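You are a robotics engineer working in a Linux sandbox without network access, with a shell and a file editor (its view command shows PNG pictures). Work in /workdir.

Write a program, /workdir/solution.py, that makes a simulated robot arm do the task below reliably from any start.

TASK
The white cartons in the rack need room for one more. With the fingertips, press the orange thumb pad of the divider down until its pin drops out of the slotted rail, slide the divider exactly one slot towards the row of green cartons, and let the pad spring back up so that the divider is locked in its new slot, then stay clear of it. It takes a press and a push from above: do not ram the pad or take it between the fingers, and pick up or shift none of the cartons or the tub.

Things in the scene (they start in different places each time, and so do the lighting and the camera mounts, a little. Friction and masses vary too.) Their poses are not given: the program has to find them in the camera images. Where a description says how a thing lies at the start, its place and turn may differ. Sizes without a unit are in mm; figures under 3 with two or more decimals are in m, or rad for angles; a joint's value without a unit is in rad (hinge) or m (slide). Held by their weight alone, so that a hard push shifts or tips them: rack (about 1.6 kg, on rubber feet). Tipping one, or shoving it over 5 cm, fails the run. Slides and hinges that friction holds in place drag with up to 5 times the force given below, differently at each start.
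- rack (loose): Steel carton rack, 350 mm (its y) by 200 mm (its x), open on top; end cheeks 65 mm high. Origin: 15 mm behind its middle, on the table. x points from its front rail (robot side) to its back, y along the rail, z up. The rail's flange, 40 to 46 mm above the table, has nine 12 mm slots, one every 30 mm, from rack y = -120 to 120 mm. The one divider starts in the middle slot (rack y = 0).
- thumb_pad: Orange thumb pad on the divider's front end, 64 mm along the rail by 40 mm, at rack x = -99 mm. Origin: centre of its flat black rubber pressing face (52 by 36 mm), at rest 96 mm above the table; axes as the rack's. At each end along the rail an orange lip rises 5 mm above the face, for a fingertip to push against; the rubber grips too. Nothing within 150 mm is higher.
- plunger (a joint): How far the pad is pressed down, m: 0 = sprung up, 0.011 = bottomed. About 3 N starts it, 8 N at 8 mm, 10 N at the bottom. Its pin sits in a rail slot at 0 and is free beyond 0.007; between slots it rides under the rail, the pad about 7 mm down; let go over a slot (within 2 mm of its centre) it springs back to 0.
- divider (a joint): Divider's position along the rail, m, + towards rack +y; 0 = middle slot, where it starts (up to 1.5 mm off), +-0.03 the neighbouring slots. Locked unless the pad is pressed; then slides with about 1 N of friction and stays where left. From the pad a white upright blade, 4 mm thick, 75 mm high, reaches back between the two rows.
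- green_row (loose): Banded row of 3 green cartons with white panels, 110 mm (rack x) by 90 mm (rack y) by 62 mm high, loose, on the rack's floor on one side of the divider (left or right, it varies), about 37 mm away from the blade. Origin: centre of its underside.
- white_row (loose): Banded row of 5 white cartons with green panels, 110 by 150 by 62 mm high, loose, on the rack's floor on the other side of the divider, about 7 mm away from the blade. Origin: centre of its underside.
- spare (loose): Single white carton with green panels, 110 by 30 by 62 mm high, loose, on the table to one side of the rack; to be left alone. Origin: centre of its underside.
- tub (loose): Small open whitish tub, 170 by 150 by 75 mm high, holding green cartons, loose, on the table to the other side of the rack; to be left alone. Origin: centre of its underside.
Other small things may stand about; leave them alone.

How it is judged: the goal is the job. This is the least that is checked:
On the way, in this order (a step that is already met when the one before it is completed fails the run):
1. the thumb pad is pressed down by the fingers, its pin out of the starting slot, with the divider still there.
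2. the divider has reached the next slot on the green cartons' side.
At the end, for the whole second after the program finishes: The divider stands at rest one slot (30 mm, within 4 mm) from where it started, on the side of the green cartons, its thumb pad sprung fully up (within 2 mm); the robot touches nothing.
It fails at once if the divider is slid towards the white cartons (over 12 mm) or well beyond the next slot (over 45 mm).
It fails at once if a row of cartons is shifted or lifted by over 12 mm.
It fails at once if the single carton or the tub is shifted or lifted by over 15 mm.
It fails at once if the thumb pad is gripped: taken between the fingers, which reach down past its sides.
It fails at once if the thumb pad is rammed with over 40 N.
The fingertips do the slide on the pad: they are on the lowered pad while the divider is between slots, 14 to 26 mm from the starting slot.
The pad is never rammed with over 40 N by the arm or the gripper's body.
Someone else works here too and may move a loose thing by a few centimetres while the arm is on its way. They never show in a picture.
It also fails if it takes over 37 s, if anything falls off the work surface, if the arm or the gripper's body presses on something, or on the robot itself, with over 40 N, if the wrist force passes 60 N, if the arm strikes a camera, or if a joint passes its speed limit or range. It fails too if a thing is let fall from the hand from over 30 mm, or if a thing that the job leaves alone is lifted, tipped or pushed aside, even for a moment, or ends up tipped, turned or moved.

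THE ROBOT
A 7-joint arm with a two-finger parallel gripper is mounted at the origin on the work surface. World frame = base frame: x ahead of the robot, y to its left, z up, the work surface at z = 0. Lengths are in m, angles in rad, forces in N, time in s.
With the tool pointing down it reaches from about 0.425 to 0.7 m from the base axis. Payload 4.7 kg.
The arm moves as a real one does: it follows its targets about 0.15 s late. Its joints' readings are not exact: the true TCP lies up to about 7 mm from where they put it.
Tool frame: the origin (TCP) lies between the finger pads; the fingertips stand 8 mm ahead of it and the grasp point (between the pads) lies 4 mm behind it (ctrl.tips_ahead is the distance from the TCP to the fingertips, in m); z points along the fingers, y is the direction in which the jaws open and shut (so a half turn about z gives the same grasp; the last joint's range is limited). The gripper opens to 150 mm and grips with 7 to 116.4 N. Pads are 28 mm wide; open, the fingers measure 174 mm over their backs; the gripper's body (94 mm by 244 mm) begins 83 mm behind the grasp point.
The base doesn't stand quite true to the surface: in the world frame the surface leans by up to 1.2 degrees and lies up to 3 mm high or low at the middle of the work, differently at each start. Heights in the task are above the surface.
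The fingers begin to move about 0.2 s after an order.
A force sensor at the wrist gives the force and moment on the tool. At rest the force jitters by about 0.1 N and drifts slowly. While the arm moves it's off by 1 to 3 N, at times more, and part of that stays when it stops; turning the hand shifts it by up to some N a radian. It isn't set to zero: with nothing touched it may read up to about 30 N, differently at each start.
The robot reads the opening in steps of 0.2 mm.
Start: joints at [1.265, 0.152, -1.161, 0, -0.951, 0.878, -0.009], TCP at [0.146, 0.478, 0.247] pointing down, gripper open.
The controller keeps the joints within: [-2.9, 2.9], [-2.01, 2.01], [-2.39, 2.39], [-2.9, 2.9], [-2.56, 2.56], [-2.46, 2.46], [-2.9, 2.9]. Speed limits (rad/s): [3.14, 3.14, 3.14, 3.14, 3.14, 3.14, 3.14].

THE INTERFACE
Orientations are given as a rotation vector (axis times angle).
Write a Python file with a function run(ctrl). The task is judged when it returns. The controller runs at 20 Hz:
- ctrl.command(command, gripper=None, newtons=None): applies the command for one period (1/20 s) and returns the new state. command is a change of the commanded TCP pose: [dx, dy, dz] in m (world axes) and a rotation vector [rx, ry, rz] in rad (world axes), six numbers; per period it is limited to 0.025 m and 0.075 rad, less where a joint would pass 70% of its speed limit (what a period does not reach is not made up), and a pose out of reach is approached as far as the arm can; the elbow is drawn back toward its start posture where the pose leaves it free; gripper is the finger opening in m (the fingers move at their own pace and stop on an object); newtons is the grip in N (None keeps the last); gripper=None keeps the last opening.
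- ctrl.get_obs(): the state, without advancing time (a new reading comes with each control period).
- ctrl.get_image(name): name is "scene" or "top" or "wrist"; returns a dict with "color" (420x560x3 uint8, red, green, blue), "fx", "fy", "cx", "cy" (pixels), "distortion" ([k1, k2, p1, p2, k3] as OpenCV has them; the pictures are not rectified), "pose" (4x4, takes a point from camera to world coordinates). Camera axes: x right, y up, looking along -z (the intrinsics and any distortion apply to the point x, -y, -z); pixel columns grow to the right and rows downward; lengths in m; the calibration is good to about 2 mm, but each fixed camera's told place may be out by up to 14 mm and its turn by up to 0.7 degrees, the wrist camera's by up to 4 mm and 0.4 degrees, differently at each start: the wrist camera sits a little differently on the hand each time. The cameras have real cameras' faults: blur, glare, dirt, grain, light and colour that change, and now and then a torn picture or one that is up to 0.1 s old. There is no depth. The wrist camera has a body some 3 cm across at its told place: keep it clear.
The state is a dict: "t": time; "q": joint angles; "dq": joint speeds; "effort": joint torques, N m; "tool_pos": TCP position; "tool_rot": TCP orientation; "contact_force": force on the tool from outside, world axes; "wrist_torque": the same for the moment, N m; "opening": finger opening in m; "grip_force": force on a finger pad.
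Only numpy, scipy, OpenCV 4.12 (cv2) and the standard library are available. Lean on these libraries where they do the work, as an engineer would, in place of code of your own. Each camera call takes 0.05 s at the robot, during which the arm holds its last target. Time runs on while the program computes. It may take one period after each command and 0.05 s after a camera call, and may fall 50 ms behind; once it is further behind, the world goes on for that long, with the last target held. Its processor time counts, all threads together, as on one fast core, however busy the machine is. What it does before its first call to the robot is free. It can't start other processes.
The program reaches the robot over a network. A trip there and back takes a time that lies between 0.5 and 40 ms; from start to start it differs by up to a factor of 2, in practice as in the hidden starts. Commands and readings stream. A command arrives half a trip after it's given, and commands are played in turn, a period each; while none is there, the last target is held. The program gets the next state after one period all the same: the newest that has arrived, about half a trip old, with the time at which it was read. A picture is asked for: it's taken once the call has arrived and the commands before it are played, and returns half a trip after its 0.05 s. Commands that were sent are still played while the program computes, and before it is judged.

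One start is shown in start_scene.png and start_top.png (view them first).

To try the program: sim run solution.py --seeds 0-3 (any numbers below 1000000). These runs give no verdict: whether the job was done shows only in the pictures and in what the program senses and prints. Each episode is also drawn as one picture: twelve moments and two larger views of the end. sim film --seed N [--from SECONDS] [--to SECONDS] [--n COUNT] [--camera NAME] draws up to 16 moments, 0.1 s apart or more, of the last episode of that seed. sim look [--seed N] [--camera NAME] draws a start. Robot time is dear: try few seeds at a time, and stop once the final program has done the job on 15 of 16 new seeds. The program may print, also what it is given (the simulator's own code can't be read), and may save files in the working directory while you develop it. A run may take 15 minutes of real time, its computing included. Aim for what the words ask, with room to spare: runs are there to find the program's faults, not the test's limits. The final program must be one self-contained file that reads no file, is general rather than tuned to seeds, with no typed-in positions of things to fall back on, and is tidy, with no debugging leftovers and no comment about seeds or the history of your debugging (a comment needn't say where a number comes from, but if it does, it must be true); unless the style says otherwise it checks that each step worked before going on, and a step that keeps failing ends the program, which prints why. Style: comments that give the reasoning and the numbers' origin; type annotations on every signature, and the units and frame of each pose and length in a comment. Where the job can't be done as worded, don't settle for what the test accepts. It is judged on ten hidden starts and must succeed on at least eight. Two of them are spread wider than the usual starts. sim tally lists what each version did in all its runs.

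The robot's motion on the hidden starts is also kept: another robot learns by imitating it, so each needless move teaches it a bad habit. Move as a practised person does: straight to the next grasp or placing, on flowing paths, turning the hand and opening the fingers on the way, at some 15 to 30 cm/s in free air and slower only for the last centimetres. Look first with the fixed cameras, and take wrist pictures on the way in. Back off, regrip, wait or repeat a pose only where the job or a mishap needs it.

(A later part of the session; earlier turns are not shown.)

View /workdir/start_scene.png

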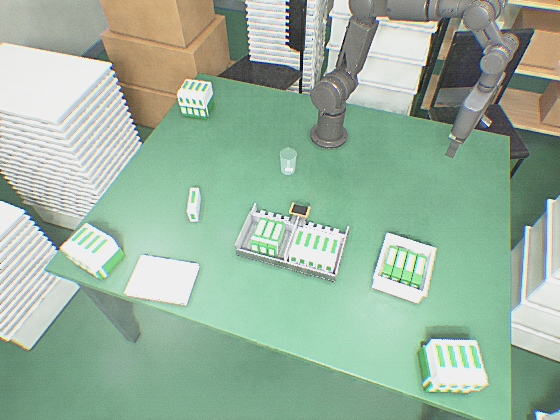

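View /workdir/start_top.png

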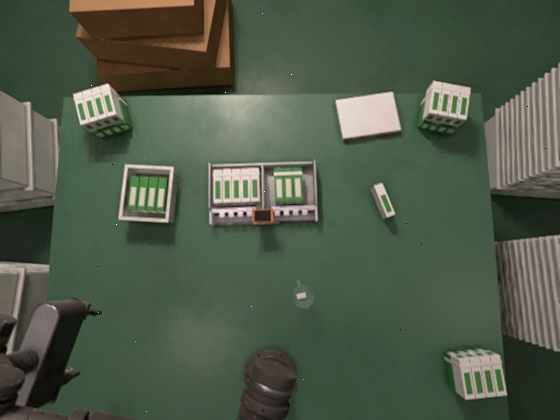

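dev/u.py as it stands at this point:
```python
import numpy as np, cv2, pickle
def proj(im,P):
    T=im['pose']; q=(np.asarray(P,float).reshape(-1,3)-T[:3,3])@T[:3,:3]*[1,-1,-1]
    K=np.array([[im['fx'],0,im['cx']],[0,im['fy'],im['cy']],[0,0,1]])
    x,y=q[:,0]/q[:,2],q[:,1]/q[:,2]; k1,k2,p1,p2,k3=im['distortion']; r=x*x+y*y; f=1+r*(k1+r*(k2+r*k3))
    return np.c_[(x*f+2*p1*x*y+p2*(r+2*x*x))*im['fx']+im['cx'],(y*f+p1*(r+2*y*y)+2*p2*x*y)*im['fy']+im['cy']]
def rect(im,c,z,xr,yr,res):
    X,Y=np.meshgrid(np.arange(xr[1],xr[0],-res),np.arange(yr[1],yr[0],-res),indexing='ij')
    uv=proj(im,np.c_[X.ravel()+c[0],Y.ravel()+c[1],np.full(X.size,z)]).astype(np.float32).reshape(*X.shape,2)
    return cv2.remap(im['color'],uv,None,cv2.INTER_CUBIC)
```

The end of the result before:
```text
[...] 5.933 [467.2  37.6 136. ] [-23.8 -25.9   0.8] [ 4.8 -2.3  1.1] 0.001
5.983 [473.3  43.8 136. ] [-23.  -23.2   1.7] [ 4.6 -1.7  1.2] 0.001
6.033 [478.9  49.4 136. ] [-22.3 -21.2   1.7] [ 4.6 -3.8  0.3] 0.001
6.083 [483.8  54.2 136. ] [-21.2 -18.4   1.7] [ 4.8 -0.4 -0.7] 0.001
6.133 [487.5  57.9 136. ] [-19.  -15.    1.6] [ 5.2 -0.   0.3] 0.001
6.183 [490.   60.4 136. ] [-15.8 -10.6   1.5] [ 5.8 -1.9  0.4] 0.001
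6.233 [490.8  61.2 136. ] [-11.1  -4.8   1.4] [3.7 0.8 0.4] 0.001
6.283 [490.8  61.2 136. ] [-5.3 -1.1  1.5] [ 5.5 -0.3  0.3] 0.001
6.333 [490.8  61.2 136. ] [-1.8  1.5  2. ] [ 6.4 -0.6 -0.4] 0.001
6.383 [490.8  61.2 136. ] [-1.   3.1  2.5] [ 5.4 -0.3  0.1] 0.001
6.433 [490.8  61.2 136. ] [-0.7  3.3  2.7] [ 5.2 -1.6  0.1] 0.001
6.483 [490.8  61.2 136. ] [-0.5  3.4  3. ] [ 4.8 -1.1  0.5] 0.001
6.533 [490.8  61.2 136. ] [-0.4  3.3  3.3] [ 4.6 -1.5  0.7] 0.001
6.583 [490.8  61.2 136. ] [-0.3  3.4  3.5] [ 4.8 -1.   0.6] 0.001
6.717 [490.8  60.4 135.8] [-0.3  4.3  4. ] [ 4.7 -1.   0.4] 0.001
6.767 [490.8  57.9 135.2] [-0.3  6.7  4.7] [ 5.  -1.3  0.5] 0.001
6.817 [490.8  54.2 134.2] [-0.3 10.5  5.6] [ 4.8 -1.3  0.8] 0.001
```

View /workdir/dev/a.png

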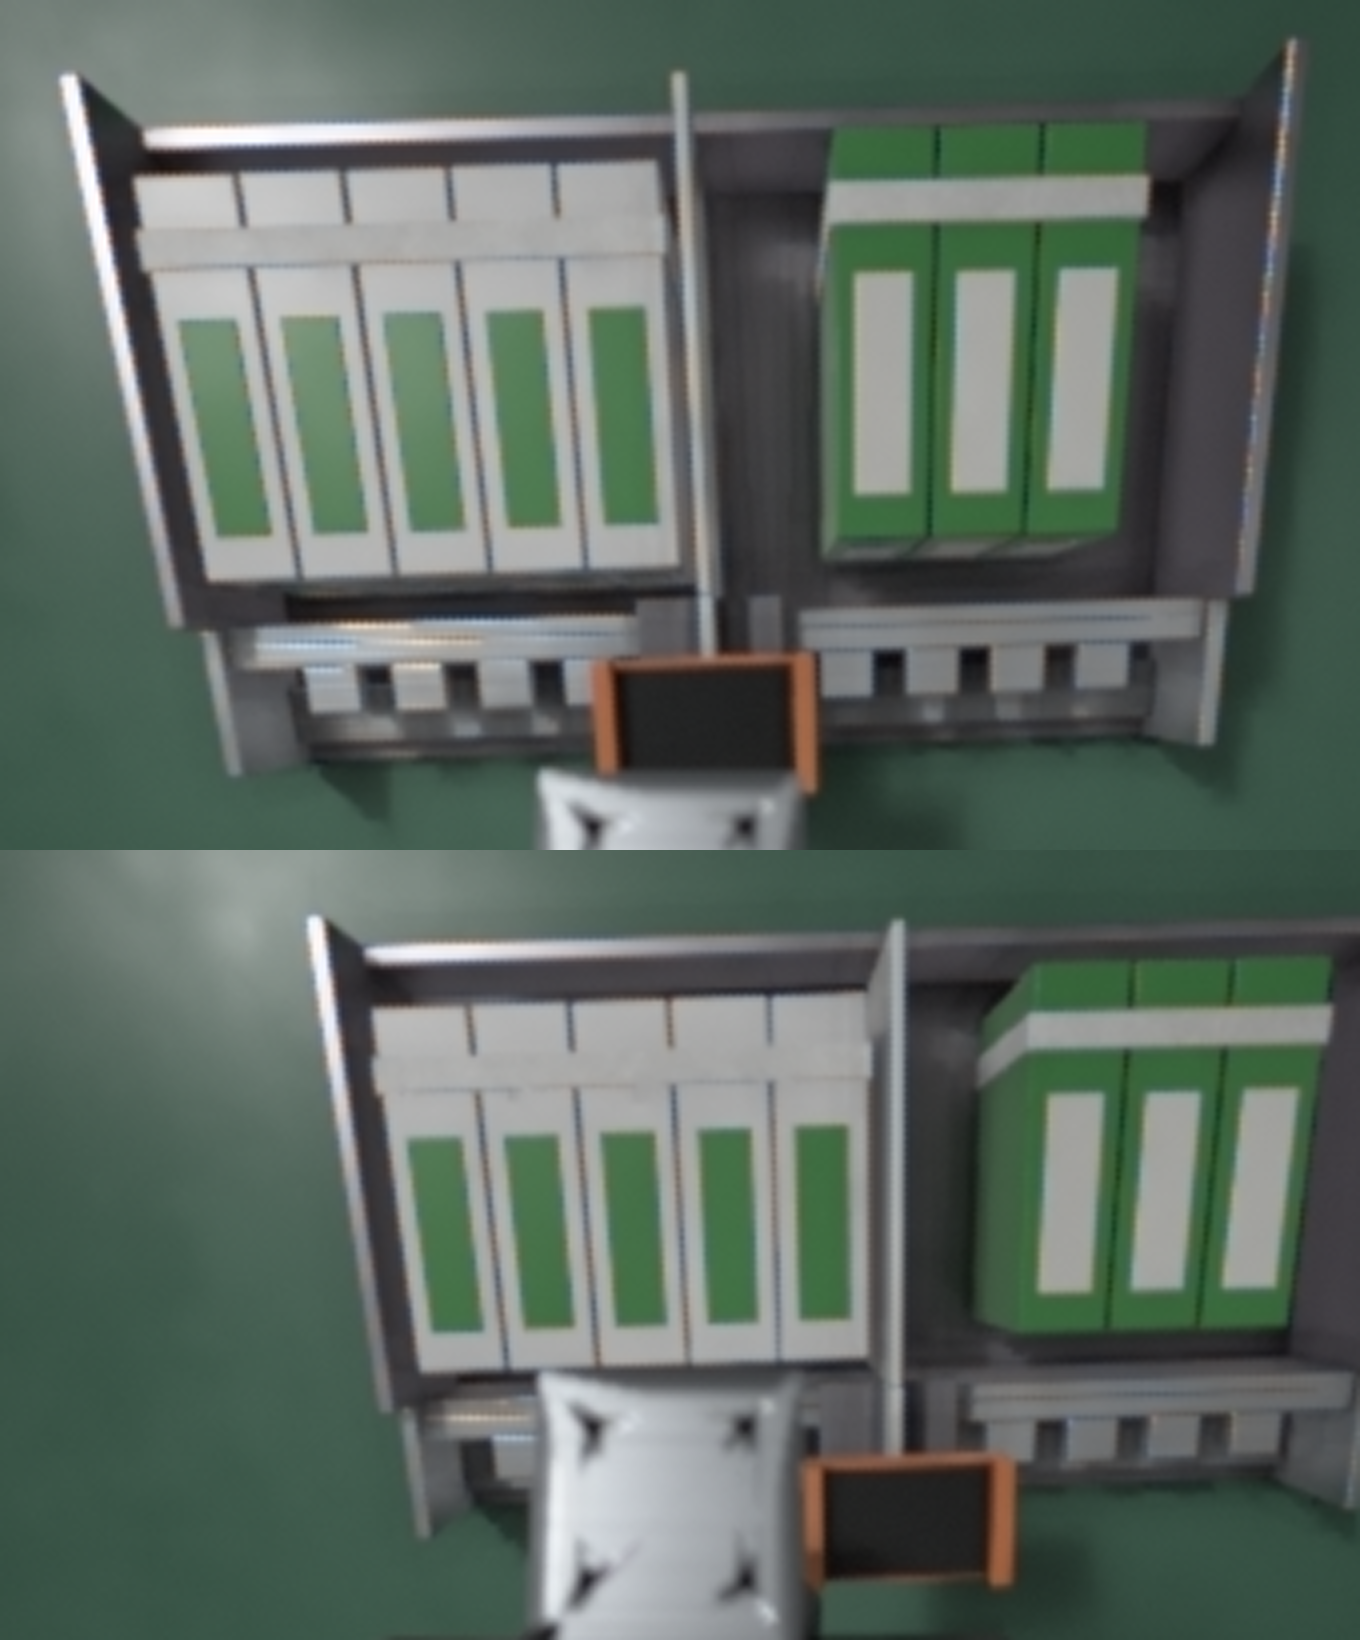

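```bash
cd /workdir/dev; cat > t2.py <<'E'
from u import *
from scipy.optimize import least_squares
from scipy.spatial.transform import Rotation as Rot
rec,log=pickle.load(open('fly.pkl','rb'))
im=rec[3]['wrist']; im2=rec[4]['wrist']
f=lambda u,v:((u+.5)/4-.5+90,(v+.5)/4-.5)
g=lambda u,v:((u+.5)/4-.5+90,(v-850+250+.5)/4-.5)
def ray(im,uv):
    return im['pose'][:3,3],im['pose'][:3,:3]@np.array([(uv[0]-im['cx'])/im['fx'],-(uv[1]-im['cy'])/im['fy'],-1])
def tri(a,b):
    c,d=ray(im,f(*a));e,h=ray(im2,g(*b)); s=np.linalg.lstsq(np.c_[d,-h],e-c,rcond=None)[0]; return (c+d*s[0]+e+h*s[1])/2*1e3, np.linalg.norm(c+d*s[0]-e-h*s[1])*1e3
for n,a,b in [('cheekback',(69,75),(316,917)),('cheekfront',(176,627),(387,1409)),('lowcheekback',(211,633),(409,1411)),('lowcheekfront',(235,773),(425,1537)),('bladeback',(679,72),(898,920)),('bladefront',(705,596),(895,1387)),('wallL',(145,140),(368,957)),('lipR back',(806,653),(1001,1455)),('lipRfront',(808,792),(1003,1585)),('white FL',(208,581),(420,1372)),('white BL',(135,178),(374,1009)),('white FR',(678,566),(868,1357)),('g panel',(853,271),(1048,1094)),('g panel',(855,495),(1038,1294)),('tooth',(906,692),(1067,1462)),('tooth',(1077,688),(1231,1458))]:
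    p,e=tri(a,b);print(n,p.round(1),round(e,1))
E
python3 t2.py
```

```text
cheekback [663.8 189.3  66. ] 0.0
cheekfront [516.4 185.4  62.6] 0.9
lowcheekback [514.4 182.1  52.1] 0.7
lowcheekfront [467.2 181.5  50.9] 0.3
bladeback [661.3  19.5  73.1] 0.0
bladefront [526.   14.7  69.6] 0.1
wallL [660.5 185.3  43.7] 0.4
lipR back [508.3 -15.9  90.3] 0.6
lipRfront [468.7 -16.9  98.3] 0.2
white FL [529.9 171.   66.4] 0.2
white BL [638.9 174.6  66.8] 0.3
white FR [535.4  23.4  65.5] 0.2
g panel [616.4 -29.1  67.3] 0.4
g panel [556.3 -31.5  65.1] 0.5
tooth [495.9 -52.5  47.2] 0.7
tooth [ 497.6 -111.9   47.1] 0.6
```

```bash
cd /workdir/dev; cat > t3.py <<'E'
from u import *
rec,log=pickle.load(open('fly.pkl','rb'))
def rr(im,c,yaw,z,xr,yr,res):
    X,Y=np.meshgrid(np.arange(xr[1],xr[0],-res),np.arange(yr[1],yr[0],-res),indexing='ij')
    C,S=np.cos(yaw),np.sin(yaw)
    uv=proj(im,np.c_[c[0]+C*X.ravel()-S*Y.ravel(),c[1]+S*X.ravel()+C*Y.ravel(),np.full(X.size,z)]/1e3).astype(np.float32).reshape(*X.shape,2)
    o=cv2.remap(im['color'],uv,None,cv2.INTER_CUBIC); o=cv2.convertScaleAbs(o,alpha=1.3)
    for x in range(int(xr[0]),int(xr[1]),10):
        v=int((xr[1]-x)/res); cv2.putText(o,str(x),(0,v+4),0,.4,(255,255,0))
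        for y in range(int(yr[0]),int(yr[1]),10):
            u=int((yr[1]-y)/res); cv2.circle(o,(u,v),1,(255,0,0),-1)
            if x==xr[0]+10 and y%20==0: cv2.putText(o,str(y),(u-10,v+20),0,.4,(255,255,0))
    return o
im=rec[3]['wrist']
a=rr(im,(587.5,15.1),np.radians(1.6),65,(-130,100),(-200,200),.25)
b=rr(im,(587.5,15.1),np.radians(1.6),46,(-130,-50),(-200,200),.25)
c=rr(im,(587.5,15.1),np.radians(1.6),46,(50,100),(-200,200),.25)
cv2.imwrite('a.png',np.vstack([a,b,c])[...,::-1])
E
python3 t3.py
```

View /workdir/dev/a.png

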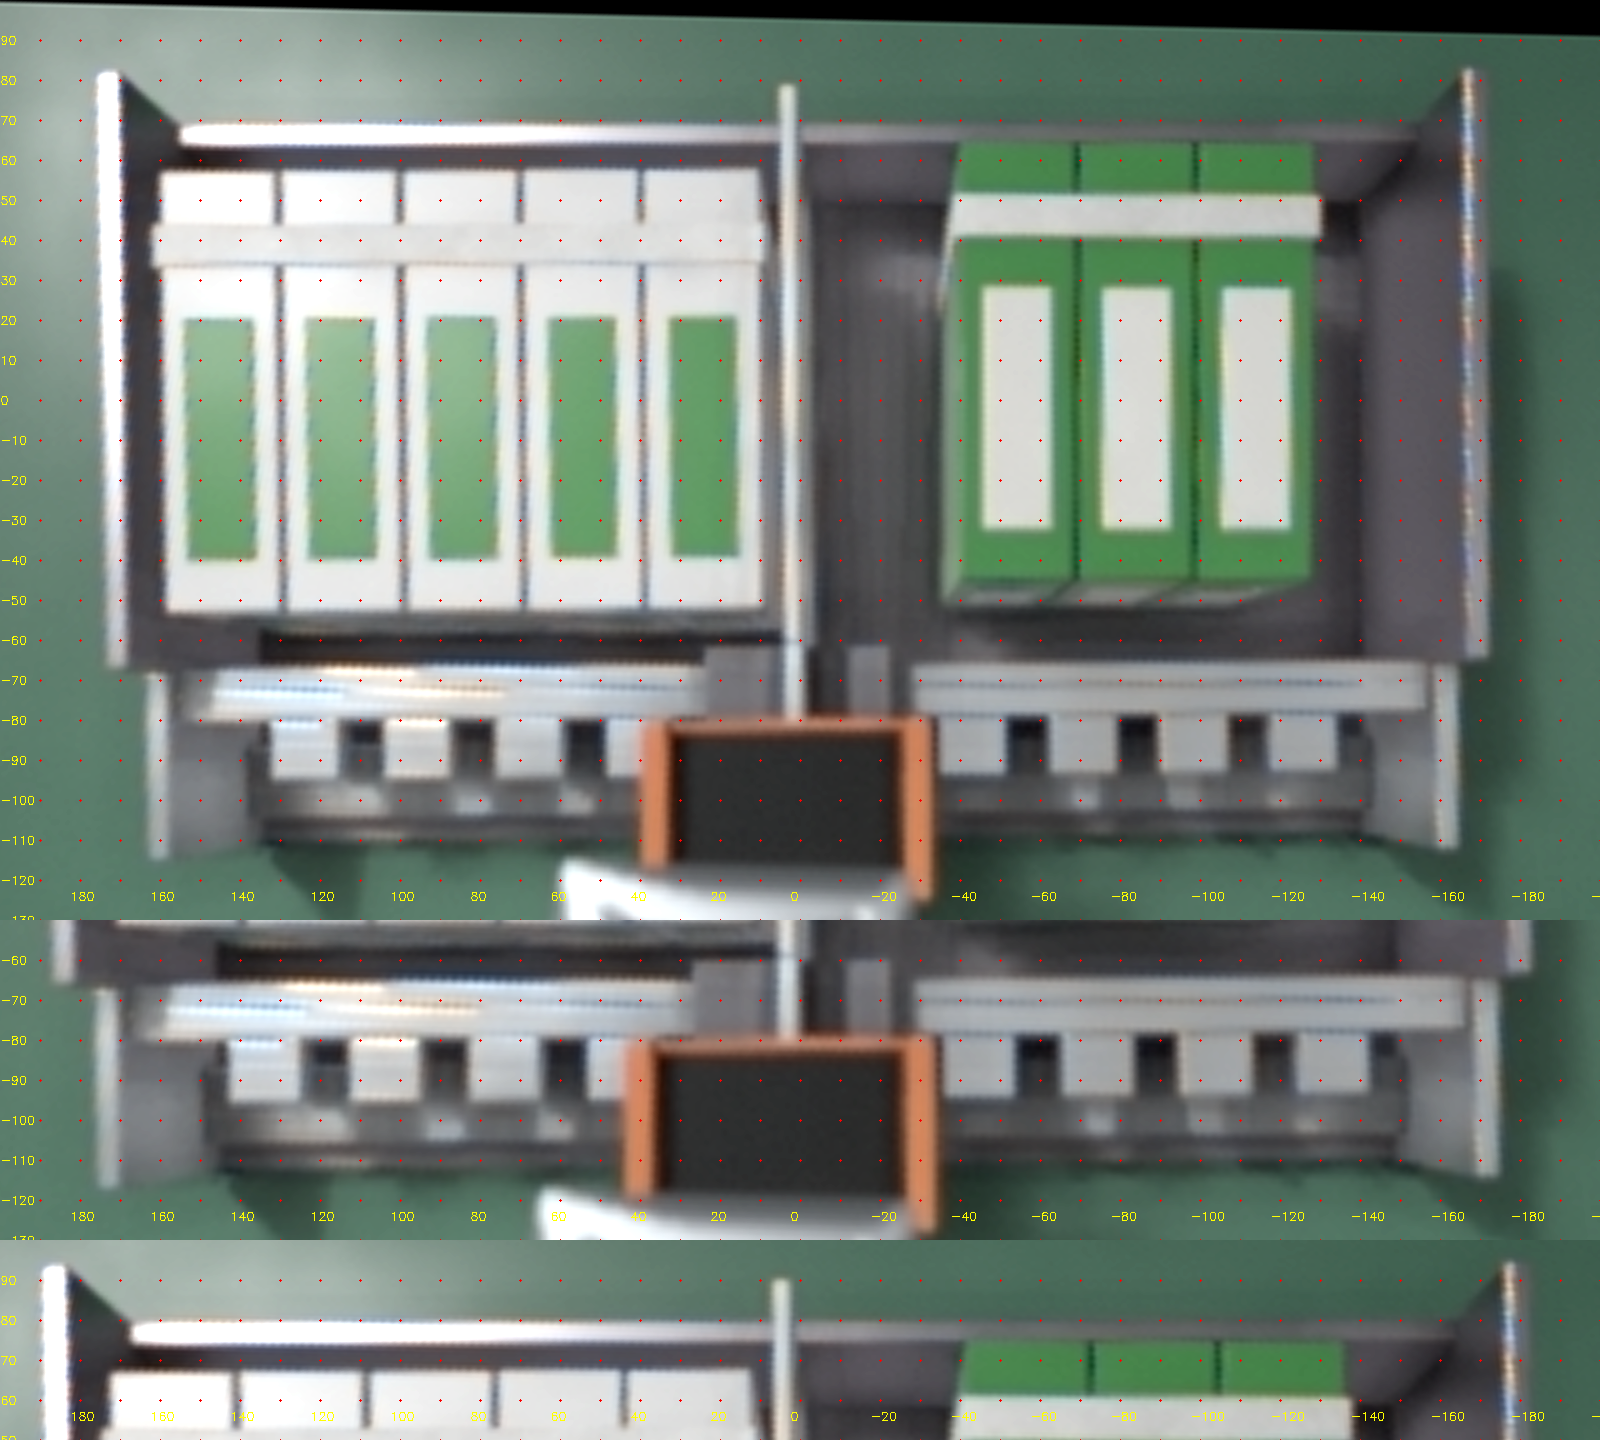

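```bash
cd /workdir; cat > dev/vis.py <<'E'
from __future__ import annotations

from dataclasses import dataclass, replace
from typing import Any

import cv2
import numpy as np
from scipy.ndimage import gaussian_filter1d, uniform_filter1d
from scipy.optimize import least_squares
from scipy.spatial.transform import Rotation

cv2.setNumThreads(1)  # all threads' time is charged, so more threads gain nothing

Array = np.ndarray
Picture = dict[str, Any]  # as ctrl.get_image returns it

# ---------------------------------------------------------------- the rack's shape
# Lengths in m, rack frame. From the task's description unless marked "measured",
# which means read off rectified wrist pictures.
PITCH = 0.030  # from one slot to the next
PAD = np.array([-0.099, 0.0, 0.096])  # centre of the pressing face, divider in the middle
HALF_LENGTH = 0.175  # outer faces of the end cheeks
CHEEK_TOP = 0.065
RAIL_TOP = 0.046
BLADE_TOP = 0.075
CARTON_TOP = 0.067  # measured: 62 mm cartons on a floor about 5 mm up
BACK_X, BACK_TOP = 0.085, 0.040  # outer top edge of the back wall (height measured)
RAIL_BACK_X = -0.065  # measured: the rail's rear edge
TEETH_X = (-0.095, -0.079)  # measured: the slotted part of the flange
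ROW_FRONT_X = -0.050  # measured: where the rows begin, give or take 5 mm


@dataclass(frozen=True)
class Rack:
    """An estimate of where the rack stands and how it is filled."""

    origin: Array  # m, world frame
    angles: Array  # rad: roll, pitch, yaw about the world's x, y, z
    side: int  # +1 if the green row is towards rack +y, else -1

    @property
    def axes(self) -> Array:
        """The rack's x, y, z as columns, world frame."""
        return Rotation.from_euler("xyz", self.angles).as_matrix()

    def to_world(self, points: Array) -> Array:
        """Takes points (m) from the rack frame to the world frame."""
        return points @ self.axes.T + self.origin


# ---------------------------------------------------------------- camera geometry
def project(picture: Picture, points: Array) -> Array:
    """Pixels (column, row) of world points (m); any leading shape is kept."""
    pose = picture["pose"]
    local = (points - pose[:3, 3]) @ pose[:3, :3]
    depth = np.maximum(-local[..., 2], 1e-3)
    x, y = local[..., 0] / depth, -local[..., 1] / depth
    # Written out because cv2.projectPoints also builds a Jacobian for every point,
    # which for whole grids does not fit into a control period.
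    k1, k2, p1, p2, k3 = picture["distortion"]
    r2 = x * x + y * y
    radial = 1 + r2 * (k1 + r2 * (k2 + r2 * k3))
    u = x * radial + 2 * p1 * x * y + p2 * (r2 + 2 * x * x)
    v = y * radial + 2 * p2 * x * y + p1 * (r2 + 2 * y * y)
    return np.stack([u * picture["fx"] + picture["cx"], v * picture["fy"] + picture["cy"]], -1)


def sample(picture: Picture, points: Array) -> tuple[Array, Array]:
    """Colours at a 2-D grid of world points (m), and which of them the camera can see."""
    pixels = project(picture, points).astype(np.float32)
    colours = cv2.remap(picture["color"], pixels, None, cv2.INTER_LINEAR)
    seen = cv2.remap(picture["clear"], pixels, None, cv2.INTER_NEAREST) > 0
    return colours, seen


def prepare(picture: Picture, name: str) -> Picture:
    """Adds "clear", the mask of the pixels that show the scene and not the hand."""
    clear = np.ones(picture["color"].shape[:2], np.uint8)
    if name == "wrist":
        # Measured in wrist pictures, with some 10 pixels to spare for the mount's play.
        clear[255:] = 0  # the gripper's body
        clear[182:, 205:303] = 0  # the bracket in front of the fingers
    return {**picture, "color": picture["color"].astype(np.float32), "clear": clear}


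# ---------------------------------------------------------------- coarse search
TABLE, FLOOR, STEEL = (75, 120, 90), (95, 95, 100), (170, 170, 175)  # rough RGB colours
WHITE, GREEN, ORANGE, BLACK = (225, 225, 225), (70, 150, 70), (220, 120, 70), (40, 40, 40)


def rack_faces(side: int) -> tuple[Array, list[tuple[int, int, int]]]:
    """The rack's top faces, lowest first: corners (n, 4, 3; m, rack frame) and colours."""
    x = ROW_FRONT_X
    # Each face is x0, x1, y0, y1, z, colour, with y counted towards the green row.
    faces = [(-0.115, BACK_X, -HALF_LENGTH, HALF_LENGTH, 0.02, FLOOR),
             (TEETH_X[1], RAIL_BACK_X, -HALF_LENGTH, HALF_LENGTH, RAIL_TOP, STEEL)]
    faces += [(*TEETH_X, y - 0.009, y + 0.009, RAIL_TOP, STEEL) for y in (np.arange(10) - 4.5) * PITCH]
    faces += [(-0.115, BACK_X, y - 0.003, y + 0.003, CHEEK_TOP, STEEL) for y in (-0.172, 0.172)]
    for y0, count, body, panel in ((-0.159, 5, WHITE, GREEN), (0.039, 3, GREEN, WHITE)):
        y1 = y0 + count * 0.030
        faces.append((x, x + 0.110, y0, y1, CARTON_TOP, body))
        faces.append((x + 0.086, x + 0.097, y0, y1, CARTON_TOP, WHITE))  # the band (measured)
        faces += [(x + 0.012, x + 0.072, y + 0.006, y + 0.024, CARTON_TOP, panel)  # measured
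                  for y in y0 + 0.030 * np.arange(count)]
    faces += [(-0.079, 0.076, -0.002, 0.002, BLADE_TOP, WHITE),
              (PAD[0] - 0.020, PAD[0] + 0.020, -0.032, 0.032, PAD[2], ORANGE),
              (PAD[0] - 0.018, PAD[0] + 0.018, -0.026, 0.026, PAD[2], BLACK)]
    corners = np.array([[(x0, y0, z), (x1, y0, z), (x1, y1, z), (x0, y1, z)]
                        for x0, x1, y0, y1, z, _ in faces])
    return corners * [1, side, 1], [face[5] for face in faces]


FACES = {side: rack_faces(side) for side in (1, -1)}


def opponent(colours: Array) -> Array:
    """Brightness, greenness and orangeness, weighted to about the same spread on the rack."""
    mix = np.array([[1 / 3, 1 / 3, 1 / 3], [-1, 2, -1], [1, 0, -1]], np.float32)
    return cv2.transform(colours.astype(np.float32), mix)


def draw_rack(rack: Rack, eye: Array, cell: float) -> Array:
    """The rack as seen from `eye` (m, world), laid onto the plane of the cartons' tops.

    Rows run along world y and columns along world x, `cell` m apart; the rack's
    origin is at the middle of the drawing.
    """
    corners, colours = FACES[rack.side]
    rays = rack.to_world(corners) - eye
    on_plane = eye + rays * (rack.origin[2] + CARTON_TOP - eye[2]) / rays[..., 2:]
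    offsets = (on_plane - rack.origin)[..., :2] / cell
    half = np.ceil(np.abs(offsets).max(axis=(0, 1))).astype(int) + 1
    fine = 3  # drawn finer and shrunk, so that thin parts keep their weight
    size = 2 * half + 1
    canvas = np.full((size[1] * fine, size[0] * fine, 3), TABLE, np.uint8)
    for polygon, colour in zip(np.rint((offsets + half + 0.5) * fine - 0.5).astype(np.int32), colours):
        cv2.fillConvexPoly(canvas, polygon, colour)
    return opponent(cv2.resize(canvas, tuple(size), interpolation=cv2.INTER_AREA))


def search(picture: Picture, around: Array, reach: tuple[float, float], yaws: Array,
           sides: tuple[int, ...], cell: float) -> tuple[Rack, float]:
    """The rack that matches the picture best, and its normalised correlation.

    The area searched is centred on `around` (m, world) and extends by `reach` (m) along
    world x and y; `yaws` are in rad and `cell` is the grid's step in m.
    """
    xs, ys = (around[i] + np.arange(-reach[i], reach[i], cell) for i in (0, 1))
    grid = np.stack([*np.meshgrid(xs, ys), np.full((len(ys), len(xs)), around[2] + CARTON_TOP)], -1)
    colours, seen = sample(picture, grid)
    plan = opponent(colours)
    plan[~seen] = plan[seen].mean(axis=0) if seen.any() else 0  # hidden parts favour no match
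    matches = []
    for side in sides:
        for yaw in yaws:
            rack = Rack(around, np.array([0.0, 0.0, yaw]), side)
            drawing = draw_rack(rack, picture["pose"][:3, 3], cell)
            _, score, _, (col, row) = cv2.minMaxLoc(cv2.matchTemplate(plan, drawing, cv2.TM_CCOEFF_NORMED))
            origin = np.array([xs[col + drawing.shape[1] // 2], ys[row + drawing.shape[0] // 2], around[2]])
            matches.append((replace(rack, origin=origin), score))
    return max(matches, key=lambda match: match[1])


# ---------------------------------------------------------------- fine fit
STEP = 0.0005  # m between samples across an edge: about half a wrist pixel
UP = np.array([0.0, 0.0, 1.0])


def rack_probes() -> tuple[Array, Array, Array, Array]:
    """Short stretches of the steel rack's own edges (the rows are loose, so are no gauge).

    Returns their centres (m), unit normals and half lengths (m), rack frame, and kinds:
    "outline" has the green table beyond it, "drop" the darker floor, and "slot" is a
    dark slot between two bright teeth.
    """
    probes = []
    for s in (1, -1):
        probes += [((x, s * HALF_LENGTH, CHEEK_TOP), (0, s, 0), 0.012, "outline")
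                   for x in (-0.045, -0.018, 0.009, 0.036, 0.063)]
        probes.append(((-0.090, s * HALF_LENGTH, RAIL_TOP), (0, s, 0), 0.012, "outline"))
        for y in (0.02, 0.06, 0.10, 0.14):
            probes.append(((BACK_X, s * y, BACK_TOP), (1, 0, 0), 0.012, "outline"))
        for y in (0.075, 0.105, 0.135):
            probes.append(((RAIL_BACK_X, s * y, RAIL_TOP), (1, 0, 0), 0.012, "drop"))
        for slot in (2, 3, 4):
            probes.append(((np.mean(TEETH_X), s * slot * PITCH, RAIL_TOP), (0, 1, 0), 0.004, "slot"))
    centres, normals, lengths, kinds = map(np.array, zip(*probes))
    return centres, normals.astype(float), lengths, kinds


CENTRES, NORMALS, HALF_LENGTHS, KINDS = rack_probes()


def profiles(picture: Picture, rack: Rack, centres: Array, normals: Array, half_lengths: Array,
             across: Array) -> tuple[Array, Array]:
    """Colours at offsets `across` (m) from each stretch, averaged along it, and where seen.

    The stretches are given in the rack frame, as rack_probes gives them.
    """
    along = np.linspace(-1, 1, 9)[None, :, None] * (np.cross(normals, UP) * half_lengths[:, None])[:, None]
    points = (centres[:, None] + along)[:, :, None] + (across[:, None] * normals[:, None])[:, None]
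    colours, seen = sample(picture, rack.to_world(points).reshape(-1, len(across), 3))
    shape = points.shape[:3]
    return colours.reshape(*shape, 3).mean(axis=1), seen.reshape(shape).all(axis=1)


def peaks(response: Array, across: Array) -> tuple[Array, Array]:
    """Offset (m, refined by a parabola) and height of each row's highest inner sample."""
    rows = np.arange(len(response))
    best = response[:, 1:-1].argmax(axis=1) + 1
    left, top, right = (response[rows, best + k] for k in (-1, 0, 1))
    shift = np.clip(0.5 * (right - left) / np.maximum(2 * top - left - right, 1e-9), -1, 1)
    return across[best] + shift * STEP, top


def find_edges(picture: Picture, rack: Rack, window: float) -> tuple[Array, Array]:
    """Where each probe's edge shows, within `window` m of the model: offsets (m), and which did."""
    margin = 20  # samples: room for the slot's walls (6 mm) and the smoothing
    count = round(window / STEP) + margin
    across = np.arange(-count, count + 1) * STEP
    colours, seen = profiles(picture, rack, CENTRES, NORMALS, HALF_LENGTHS, across)
    # Ratios and logarithms, so that the same thresholds hold in dim and in bright light.
    bright = colours.mean(axis=2) + 20
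    green = (colours[..., 1] - colours[..., ::2].mean(axis=2)) / bright
    greener = gaussian_filter1d(green, 2.5, order=1) * 4
    brighter = gaussian_filter1d(np.log(bright), 2.5, order=1)
    wall = round(0.006 / STEP)  # half a slot
    slot = (np.roll(brighter, -wall, axis=1) - np.roll(brighter, wall, axis=1)) / 2
    kinds = KINDS[:, None]
    response = np.select([kinds == "outline", kinds == "drop"], [greener, -brighter], slot)
    inner = slice(margin, -margin)
    offsets, strength = peaks(response[:, inner], across[inner])
    return offsets, seen[:, margin // 2:-margin // 2].all(axis=1) & (strength > 0.015)


def fit_pose(picture: Picture, rack: Rack, offsets: Array, found: Array, scatter: float) -> tuple[Rack, Array]:
    """The pose that puts the model's edges on the found ones, and each one's misfit (m).

    Edges further off than `scatter` m count less and less.
    """
    centres, normals = CENTRES[found], NORMALS[found]
    eye = picture["pose"][:3, 3]
    rays = rack.to_world(centres + normals * offsets[found, None]) - eye

    def misfit(pose: Array) -> Array:
        """Distances (m) from the edges to where their sight lines cross the edges' heights."""
        axes = Rotation.from_euler("xyz", pose[3:]).as_matrix()
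        start, heading = (eye - pose[:3]) @ axes, rays @ axes
        hits = start + heading * ((centres[:, 2] - start[2]) / heading[:, 2])[:, None]
        return ((hits - centres) * normals).sum(axis=1)

    def residuals(pose: Array) -> Array:
        """Misfits, and weak pulls that keep the rack level (1.2 degrees) and near its guess."""
        return np.r_[misfit(pose) / scatter, pose[3:5] / 0.02, (pose[:3] - rack.origin) / 0.03]

    pose = least_squares(residuals, np.r_[rack.origin, rack.angles], loss="cauchy",
                         x_scale=[1, 1, 1, 5, 5, 5], ftol=1e-3, max_nfev=10).x
    return Rack(pose[:3], pose[3:], rack.side), misfit(pose)


def refine(picture: Picture, rack: Rack) -> Rack | None:
    """The rack's full pose from its edges, or None if they do not bear the guess out."""
    # The first window is less than half the pitch, so that no slot is taken for its neighbour.
    for window, scatter in ((0.011, 0.003), (0.004, 0.0007)):
        offsets, found = find_edges(picture, rack, window)
        if found.sum() < 12:
            return None
        rack, misfit = fit_pose(picture, rack, offsets, found, scatter)
    agree = np.abs(misfit) < 0.0012
    DBG.update(found=found, misfit=misfit)
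    along_rail = NORMALS[found, 1] != 0
    left = CENTRES[found, 1] > 0
    # Both ends fix the scale and with it the height; the edges across fix rack x.
    groups = (along_rail & left, along_rail & ~left, ~along_rail)
    return rack if min((agree & group).sum() for group in groups) >= 3 else None


def divider_travel(picture: Picture, rack: Rack, lowest: float, highest: float) -> float | None:
    """How far (m) the blade stands from the middle slot towards the green row, if it shows.

    Only the range from `lowest` to `highest` (m) is searched.
    """
    margin = 12  # samples: room for the strips on either side of the blade
    across = np.arange(round(lowest / STEP) - margin, round(highest / STEP) + margin + 1) * STEP
    centres = np.array([(x, 0.0, BLADE_TOP) for x in np.linspace(-0.035, 0.065, 6)])
    normals = np.tile([0.0, rack.side, 0.0], (len(centres), 1))
    colours, seen = profiles(picture, rack, centres, normals, np.full(len(centres), 0.009), across)
    # The blade's top is a strip 4 mm wide: brightness rises 2 mm before it and falls 2 mm after.
    rising = gaussian_filter1d(np.log(colours.mean(axis=2) + 20), 1.5, order=1)
    half = round(0.002 / STEP)
    up, down = np.roll(rising, half, axis=1), -np.roll(rising, -half, axis=1)
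    strip = np.sqrt(np.maximum(up, 0) * np.maximum(down, 0))
    inner = slice(margin, -margin)
    offsets, strength = peaks(strip[:, inner], across[inner])
    offsets = offsets[seen.all(axis=1) & (strength > 0.01)]
    DBG.update(blade=offsets, bs=strength)
    if len(offsets) < 3:
        return None
    agree = np.abs(offsets - np.median(offsets)) < 0.001
    return float(offsets[agree].mean()) if agree.sum() >= 3 else None
DBG={}
E
cd dev; cat > t4.py <<'E'
from vis import *
import pickle,time
np.set_printoptions(precision=1,suppress=True,linewidth=200)
rec,log=pickle.load(open('fly.pkl','rb'))
t=time.time()
r,s=search(prepare(rec[0]['top'],'top'),np.array([.6,0,0]),(.4,.6),np.radians(np.arange(-40,41,5)),(1,-1),.005);print(r,s,time.time()-t)
for d in rec[1:]:
    t=time.time();p=prepare(d['wrist'],'wrist')
    c,s=search(p,r.origin,(.21,.27),r.angles[2]+np.radians([-8,-4,0,4,8]),(r.side,),.004);t1=time.time()
    f=refine(p,c);t2=time.time()
    print(c.origin*1e3,round(s,2),round(t1-t,3),round(t2-t1,3))
    if f: print('  ',f.origin*1e3,np.degrees(f.angles),divider_travel(p,f,-.005,.04),DBG['blade']*1e3,DBG['bs']*100)
    m=np.full(len(KINDS),np.nan);m[DBG['found']]=DBG['misfit']*1e3;print(m.reshape(2,-1))
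out=[]
for s in range(24):
    row=[]
    for n in ('top','scene'):
        p=dict(rec[0][n]);p['color']=cv2.imread(f'looks/{n}_{s}.png')[...,::-1].copy();p=prepare(p,n)
        res=[search(p,np.array([.6,0,0]),(.4,.6),np.radians(np.arange(-40,41,5)),(k,),.005) for k in (1,-1)]
        r,sc=max(res,key=lambda m:m[1]); row.append(f"{r.origin[:2]*1e3} {np.degrees(r.angles[2]):4.0f} {r.side:2d} {sc:.2f} {min(m[1] for m in res):.2f}")
    print(s,' | '.join(row))
E
python3 t4.py
```

```text
Rack(origin=array([0.6, 0. , 0. ]), angles=array([0. , 0. , 0.1]), side=-1) 0.7555218935012817 0.26174235343933105
[589.  15.   0.] 0.72 0.023 0.016
   [586.9  16.5  -1.8] [-0.2  0.5  1.7] -0.0003301841715486565 [-0.3 -0.2 -0.2 -0.3 -0.3 -0.6] [6.9 8.2 9.3 9.3 8.5 7.2]
[[-0.7 -0.2  0.4  0.8  1.1  nan -0.4 -0.1  0.   0.3  0.   0.2 -0.   nan  nan  nan]
 [-0.   0.1  0.4  0.   0.2  2.8 -0.1 -0.5 -0.7 -0.2  0.9  1.   1.2 -0.   0.   0.7]]
[589.  15.   0.] 0.67 0.02 0.015
   [587.   16.1  -0.6] [1.  0.9 2. ] -0.002480604801294249 [-2.2 -2.3 -2.3 -2.5 -2.7 -2.8] [8.7 9.  8.1 7.8 9.9 6.7]
[[-0.8 -0.   0.6  1.5  2.1  0.6 -0.1 -0.2 -0.1  0.1  0.1  0.4  0.2 -0.3 -0.7 -1.2]
 [ 0.   0.4  0.4  0.1 -0.2  2.2 -0.2 -0.3 -0.2  0.2  0.   0.1  0.1  1.2  1.6  1.8]]
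[589.  15.   0.] 0.66 0.02 0.016
   [587.8  15.9  -1.9] [0.6 0.4 1.9] -0.0020453288922908544 [-1.9 -1.8 -2.  -2.1 -2.2 -2.3] [ 8.   8.3  9.4  9.3 12.4  9.2]
[[-0.3  0.3  0.9  1.5 -4.7  2.  -0.3 -0.1  0.   0.1  0.   0.2  0.1 -0.3 -0.5 -0.9]
 [ 0.1  0.4  0.4 -0.  -0.   2.6 -0.3 -0.1 -0.1 -0.   0.1  0.   0.3  0.5  0.9  0.7]]
[589.  15.   0.] 0.64 0.02 0.015
   [587.1  16.6  -1.5] [ 0.4 -0.2  1.9] -0.0011524723675004984 [-1.  -1.  -1.1 -1.2 -1.2 -1.4] [10.1 10.7 11.1 11.2 10.1  8.4]
[[-0.9 -0.6 -0.3  0.4  0.7  0.9 -0.3  0.1  0.   0.3  nan  nan  nan  nan  nan  nan]
 [-0.1  0.1  0.2  0.  -0.1  3.8 -0.1 -0.3  0.   0.   5.4  5.5  5.6 -0.   0.1  0.1]]
[589.  15.   0.] 0.62 0.019 0.015
   [587.6  16.4  -1.3] [0.5 0.2 1.8] -0.001801382267510053 [-1.4 -1.6 -1.8 -2.  -2.2] [6.3 7.  7.7 7.4 8.9 8.7]
[[-1.  -0.4  0.3  0.9  1.5  1.6 -0.1 -0.  -0.  -0.   nan  0.9  0.3  nan  nan -1.6]
 [ 0.1  0.4  0.5 -0.1 -0.3  2.8 -0.2 -0.4 -0.2  0.1  5.3  5.4  5.6 -0.2  0.3  0.3]]
[589.  15.   0.] 0.61 0.021 0.013
   [587.7  16.3  -1.4] [ 0.5 -0.1  1.8] -0.0017350825615692887 [-1.5 -1.6 -1.8 -1.9 -2. ] [7.  7.4 8.4 7.9 9.6 9.7]
[[-0.8 -0.4  0.2  0.6  1.1  2.  -0.1  0.   0.1 -0.   nan  0.9  0.2  nan  nan -1.3]
 [ 0.2  0.4  0.3 -0.  -0.4  2.9 -0.2 -0.4 -0.3  0.1  5.2  5.3  5.5 -0.   0.3  0.2]]
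0 [665.  25.]  -10 -1 0.74 0.49 | [695. -20.]  -15 -1 0.71 0.47
1 [615.  55.]   15 -1 0.85 0.53 | [665.  20.]   15 -1 0.68 0.39
2 [590.  25.]  -10 -1 0.80 0.52 | [610.  10.]  -10 -1 0.75 0.47
3 [595.   5.]    5 -1 0.76 0.45 | [600.  15.]    5 -1 0.70 0.44
4 [640. 110.]  -10 -1 0.79 0.50 | [695.  85.]  -10 -1 0.64 0.41
5 [570. 180.]   -5  1 0.77 0.51 | [605. 155.]   -5  1 0.67 0.48
6 [515.  75.]   -5  1 0.74 0.50 | [565.  35.]   -5  1 0.52 0.43
7 [620. 175.]   -5 -1 0.68 0.45 | [640. 190.]   -5 -1 0.69 0.40
8 [575.  95.]    5  1 0.75 0.49 | [625.  75.]    5  1 0.67 0.40
9 [685.  -5.]   10  1 0.78 0.42 | [725. -45.]    5  1 0.76 0.39
10 [620. -10.]  -10 -1 0.84 0.50 | [610. -50.]  -10 -1 0.77 0.49
11 [510.  70.]  -10  1 0.68 0.45 | [570.  55.]  -10  1 0.51 0.36
12 [685.  90.]   -5 -1 0.77 0.49 | [725.  65.]  -10 -1 0.72 0.45
13 [535. 105.]   -5 -1 0.63 0.36 | [580.  85.]   -5 -1 0.65 0.38
14 [580.  70.]   10  1 0.76 0.41 | [585.  40.]   10  1 0.73 0.46
15 [660.   0.]  -10  1 0.78 0.43 | [685. -15.]  -10  1 0.75 0.50
16 [670. -30.]    0 -1 0.76 0.47 | [710. -35.]   -5 -1 0.67 0.46
17 [ 625. -145.]    0  1 0.74 0.50 | [ 670. -150.]    0  1 0.67 0.45
18 [600.  55.]  -10  1 0.77 0.46 | [620.  50.]  -10  1 0.57 0.45
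19 [585. 220.]  -10  1 0.81 0.53 | [640. 185.]  -10  1 0.73 0.48
20 [600. -30.]    0  1 0.68 0.42 | [615. -70.]    5  1 0.51 0.34
21 [655.  40.]  -10  1 0.53 0.37 | [690. -15.]   -5  1 0.69 0.41
22 [620. -35.]    5  1 0.70 0.45 | [660. -30.]    5  1 0.68 0.40
23 [710. 120.]  -10 -1 0.73 0.45 | [760. 110.]  -10 -1 0.69 0.41
```

```bash
cd /workdir/dev; cat > t5.py <<'E'
from vis import *
import pickle,time
rec,log=pickle.load(open('fly.pkl','rb'))
r=Rack(np.array([.5875,.016,-.002]),np.radians([0.3,0.3,1.8]),-1)
rows=[]
for d in (rec[1],rec[3],rec[5]):
    p=prepare(d['wrist'],'wrist'); r=refine(p,r)
    ims=[]
    for z,y0,xr in ((.065,.175,(-.12,.095)),(.075,0,(-.12,.095)),(.065,-.175,(-.12,.095))):
        X,Y=np.meshgrid(np.arange(xr[1],xr[0],-.0005),y0+np.arange(.015,-.015,-.000125),indexing='ij')
        c,_=sample(p,r.to_world(np.stack([X,Y,np.full_like(X,z)],-1)))
        g=(c[...,1]-c[...,::2].mean(2))/(c.mean(2)+20)
        c=np.hstack([c,np.repeat(np.clip(60+g*600,0,255)[...,None],3,2)]); c[::10,120]=c[::10,360]=(255,0,0); ims.append(c)
    rows.append(np.hstack(ims))
cv2.imwrite('a.png',np.vstack(rows)[...,::-1])
E
python3 t5.py
```

View /workdir/dev/a.png

```text
[ WARN:0@0.831] global loadsave.cpp:1063 imwrite_ Unsupported depth image for selected encoder is fallbacked to CV_8U.
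```

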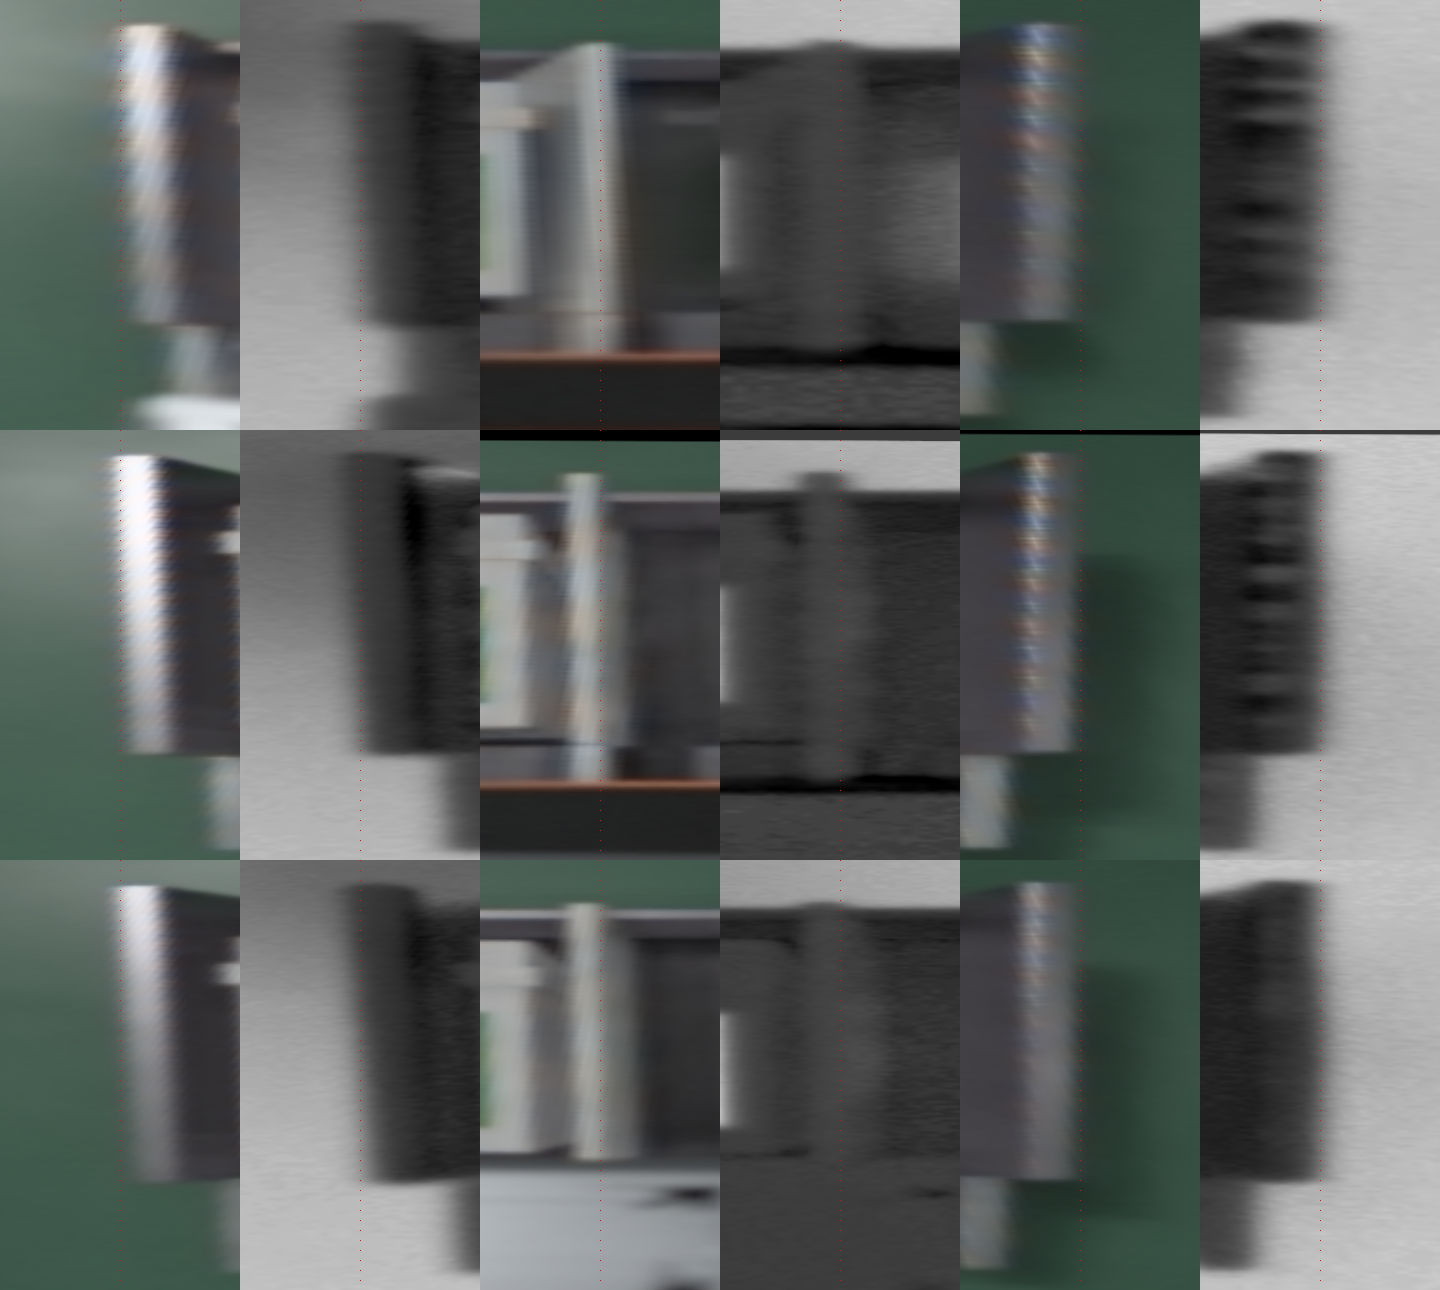

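```bash
cd /workdir/dev; python3 - <<'E'
s=open('vis.py').read()
s=s.replace('''        for y in (0.075, 0.105, 0.135):
            probes.append(((RAIL_BACK_X, s * y, RAIL_TOP), (1, 0, 0), 0.012, "drop"))
        for slot in (2, 3, 4):
            probes.append(((np.mean(TEETH_X), s * slot * PITCH, RAIL_TOP), (0, 1, 0), 0.004, "slot"))
''','''        for slot in (2, 3, 4):
            # A slot's walls show as well, so its opening seems to lie 2 mm below the top.
            probes.append(((np.mean(TEETH_X), s * slot * PITCH, RAIL_TOP - 0.002), (0, 1, 0), 0.004, "slot"))
            probes.append(((TEETH_X[0], s * (slot + 0.5) * PITCH, RAIL_TOP), (-1, 0, 0), 0.005, "drop"))
''').replace("(-0.090, s * HALF_LENGTH, RAIL_TOP)","(-0.090, s * HALF_LENGTH, 0.050)").replace("ftol=1e-3, max_nfev=10","ftol=1e-5, max_nfev=30")
open('vis.py','w').write(s)
E
sed -i '/^out=\[\]/,$d' t4.py; python3 t4.py
```

```text
Rack(origin=array([0.6, 0. , 0. ]), angles=array([0. , 0. , 0.1]), side=-1) 0.7555218935012817 0.31517481803894043
[589.  15.   0.] 0.72 0.027 0.02
   [586.5  16.4  -0.7] [0.5 0.  2. ] -0.0015228767930821048 [-1.7 -1.5 -1.5 -1.5 -1.4 -1.6] [6.8 8.2 9.4 9.4 8.7 7.2]
[[-0.4 -0.2  0.2  0.4  0.5  nan -0.3 -0.1  0.1  0.4  nan  nan  nan  nan  nan  nan]
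 [-0.1  0.   0.3 -0.   0.2  0.2 -0.  -0.4 -0.7 -0.1  0.2 -1.7 -0.1 -1.5  0.2 -1.5]]
[589.  15.   0.] 0.67 0.025 0.028
   [587.3  16.2  -1. ] [0.8 0.6 2. ] -0.0020935595635043383 [-1.8 -1.9 -2.  -2.1 -2.3 -2.4] [8.8 9.1 8.2 7.8 9.7 6.8]
[[-0.3  0.3  0.9  1.7  2.2 -0.9 -0.2 -0.1  0.   0.4  0.   0.1 -0.1  0.  -0.2 -0.4]
 [ 0.3  0.6  0.5  0.2 -0.2  0.6 -0.3 -0.5 -0.5 -0.1  0.6 -0.4  0.8 -0.3  0.8 -0.6]]
[589.  15.   0.] 0.66 0.032 0.025
   [587.7  15.9  -1.8] [0.6 0.4 2. ] -0.001885236075156475 [-1.8 -1.7 -1.8 -1.9 -2.  -2.1] [ 7.9  8.2  9.3  9.3 12.6  9.4]
[[-0.4  0.1  0.7  1.3 -4.8 -0.7 -0.2 -0.   0.2  0.3  0.1  nan  0.1  0.2 -0.  -0. ]
 [ 0.1  0.3  0.3  0.  -0.   0.2 -0.4 -0.2 -0.2 -0.2  0.2 -0.4  0.4 -0.2  0.1 -0.5]]
[589.  15.   0.] 0.64 0.028 0.033
   [587.1  16.   -1.3] [ 0.9 -0.5  2.1] -0.0023741927956871223 [-2.4 -2.4 -2.4 -2.3 -2.3 -2.4] [10.  10.7 10.9 11.1 10.   8.4]
[[-0.3 -0.1  0.   0.5  0.6 -0.2 -0.3  0.1  0.1  0.4  nan  nan  nan  nan  nan  nan]
 [-0.2 -0.   0.1  0.  -0.   0.6 -0.2 -0.4 -0.1 -0.2  0.3 -0.4  0.1 -0.7 -0.3  2.8]]
[589.  15.   0.] 0.62 0.023 0.015
   [587.8  16.1  -1.5] [ 0.7 -0.2  2. ] -0.002377406739344588 [-2.2 -2.3 -2.4 -2.5 -2.6] [6.4 6.9 7.6 7.5 8.8 8.9]
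[[-0.5 -0.2  0.2  0.6  1.  -0.4 -0.1  0.   0.1  0.2  nan  nan  nan -0.5  0.3 -0.1]
 [ 0.2  0.4  0.4 -0.  -0.4  0.6 -0.3 -0.5 -0.4 -0.2  0.2  2.9  0.3 -0.6 -0.  -0.7]]
[589.  15.   0.] 0.61 0.028 0.018
   [587.8  16.1  -1.5] [ 0.7 -0.3  2. ] -0.0022497072480153297 [-2.1 -2.2 -2.3 -2.3 -2.4] [6.9 7.4 8.3 7.9 9.5 9.8]
[[-0.5 -0.2  0.2  0.4  0.7 -0.4 -0.1  0.1  0.2  0.2  nan  nan  nan -0.3  0.4  0. ]
 [ 0.1  0.3  0.3 -0.  -0.4  0.6 -0.3 -0.5 -0.5 -0.2  0.3  2.8  0.3 -0.6 -0.1 -0.8]]
```

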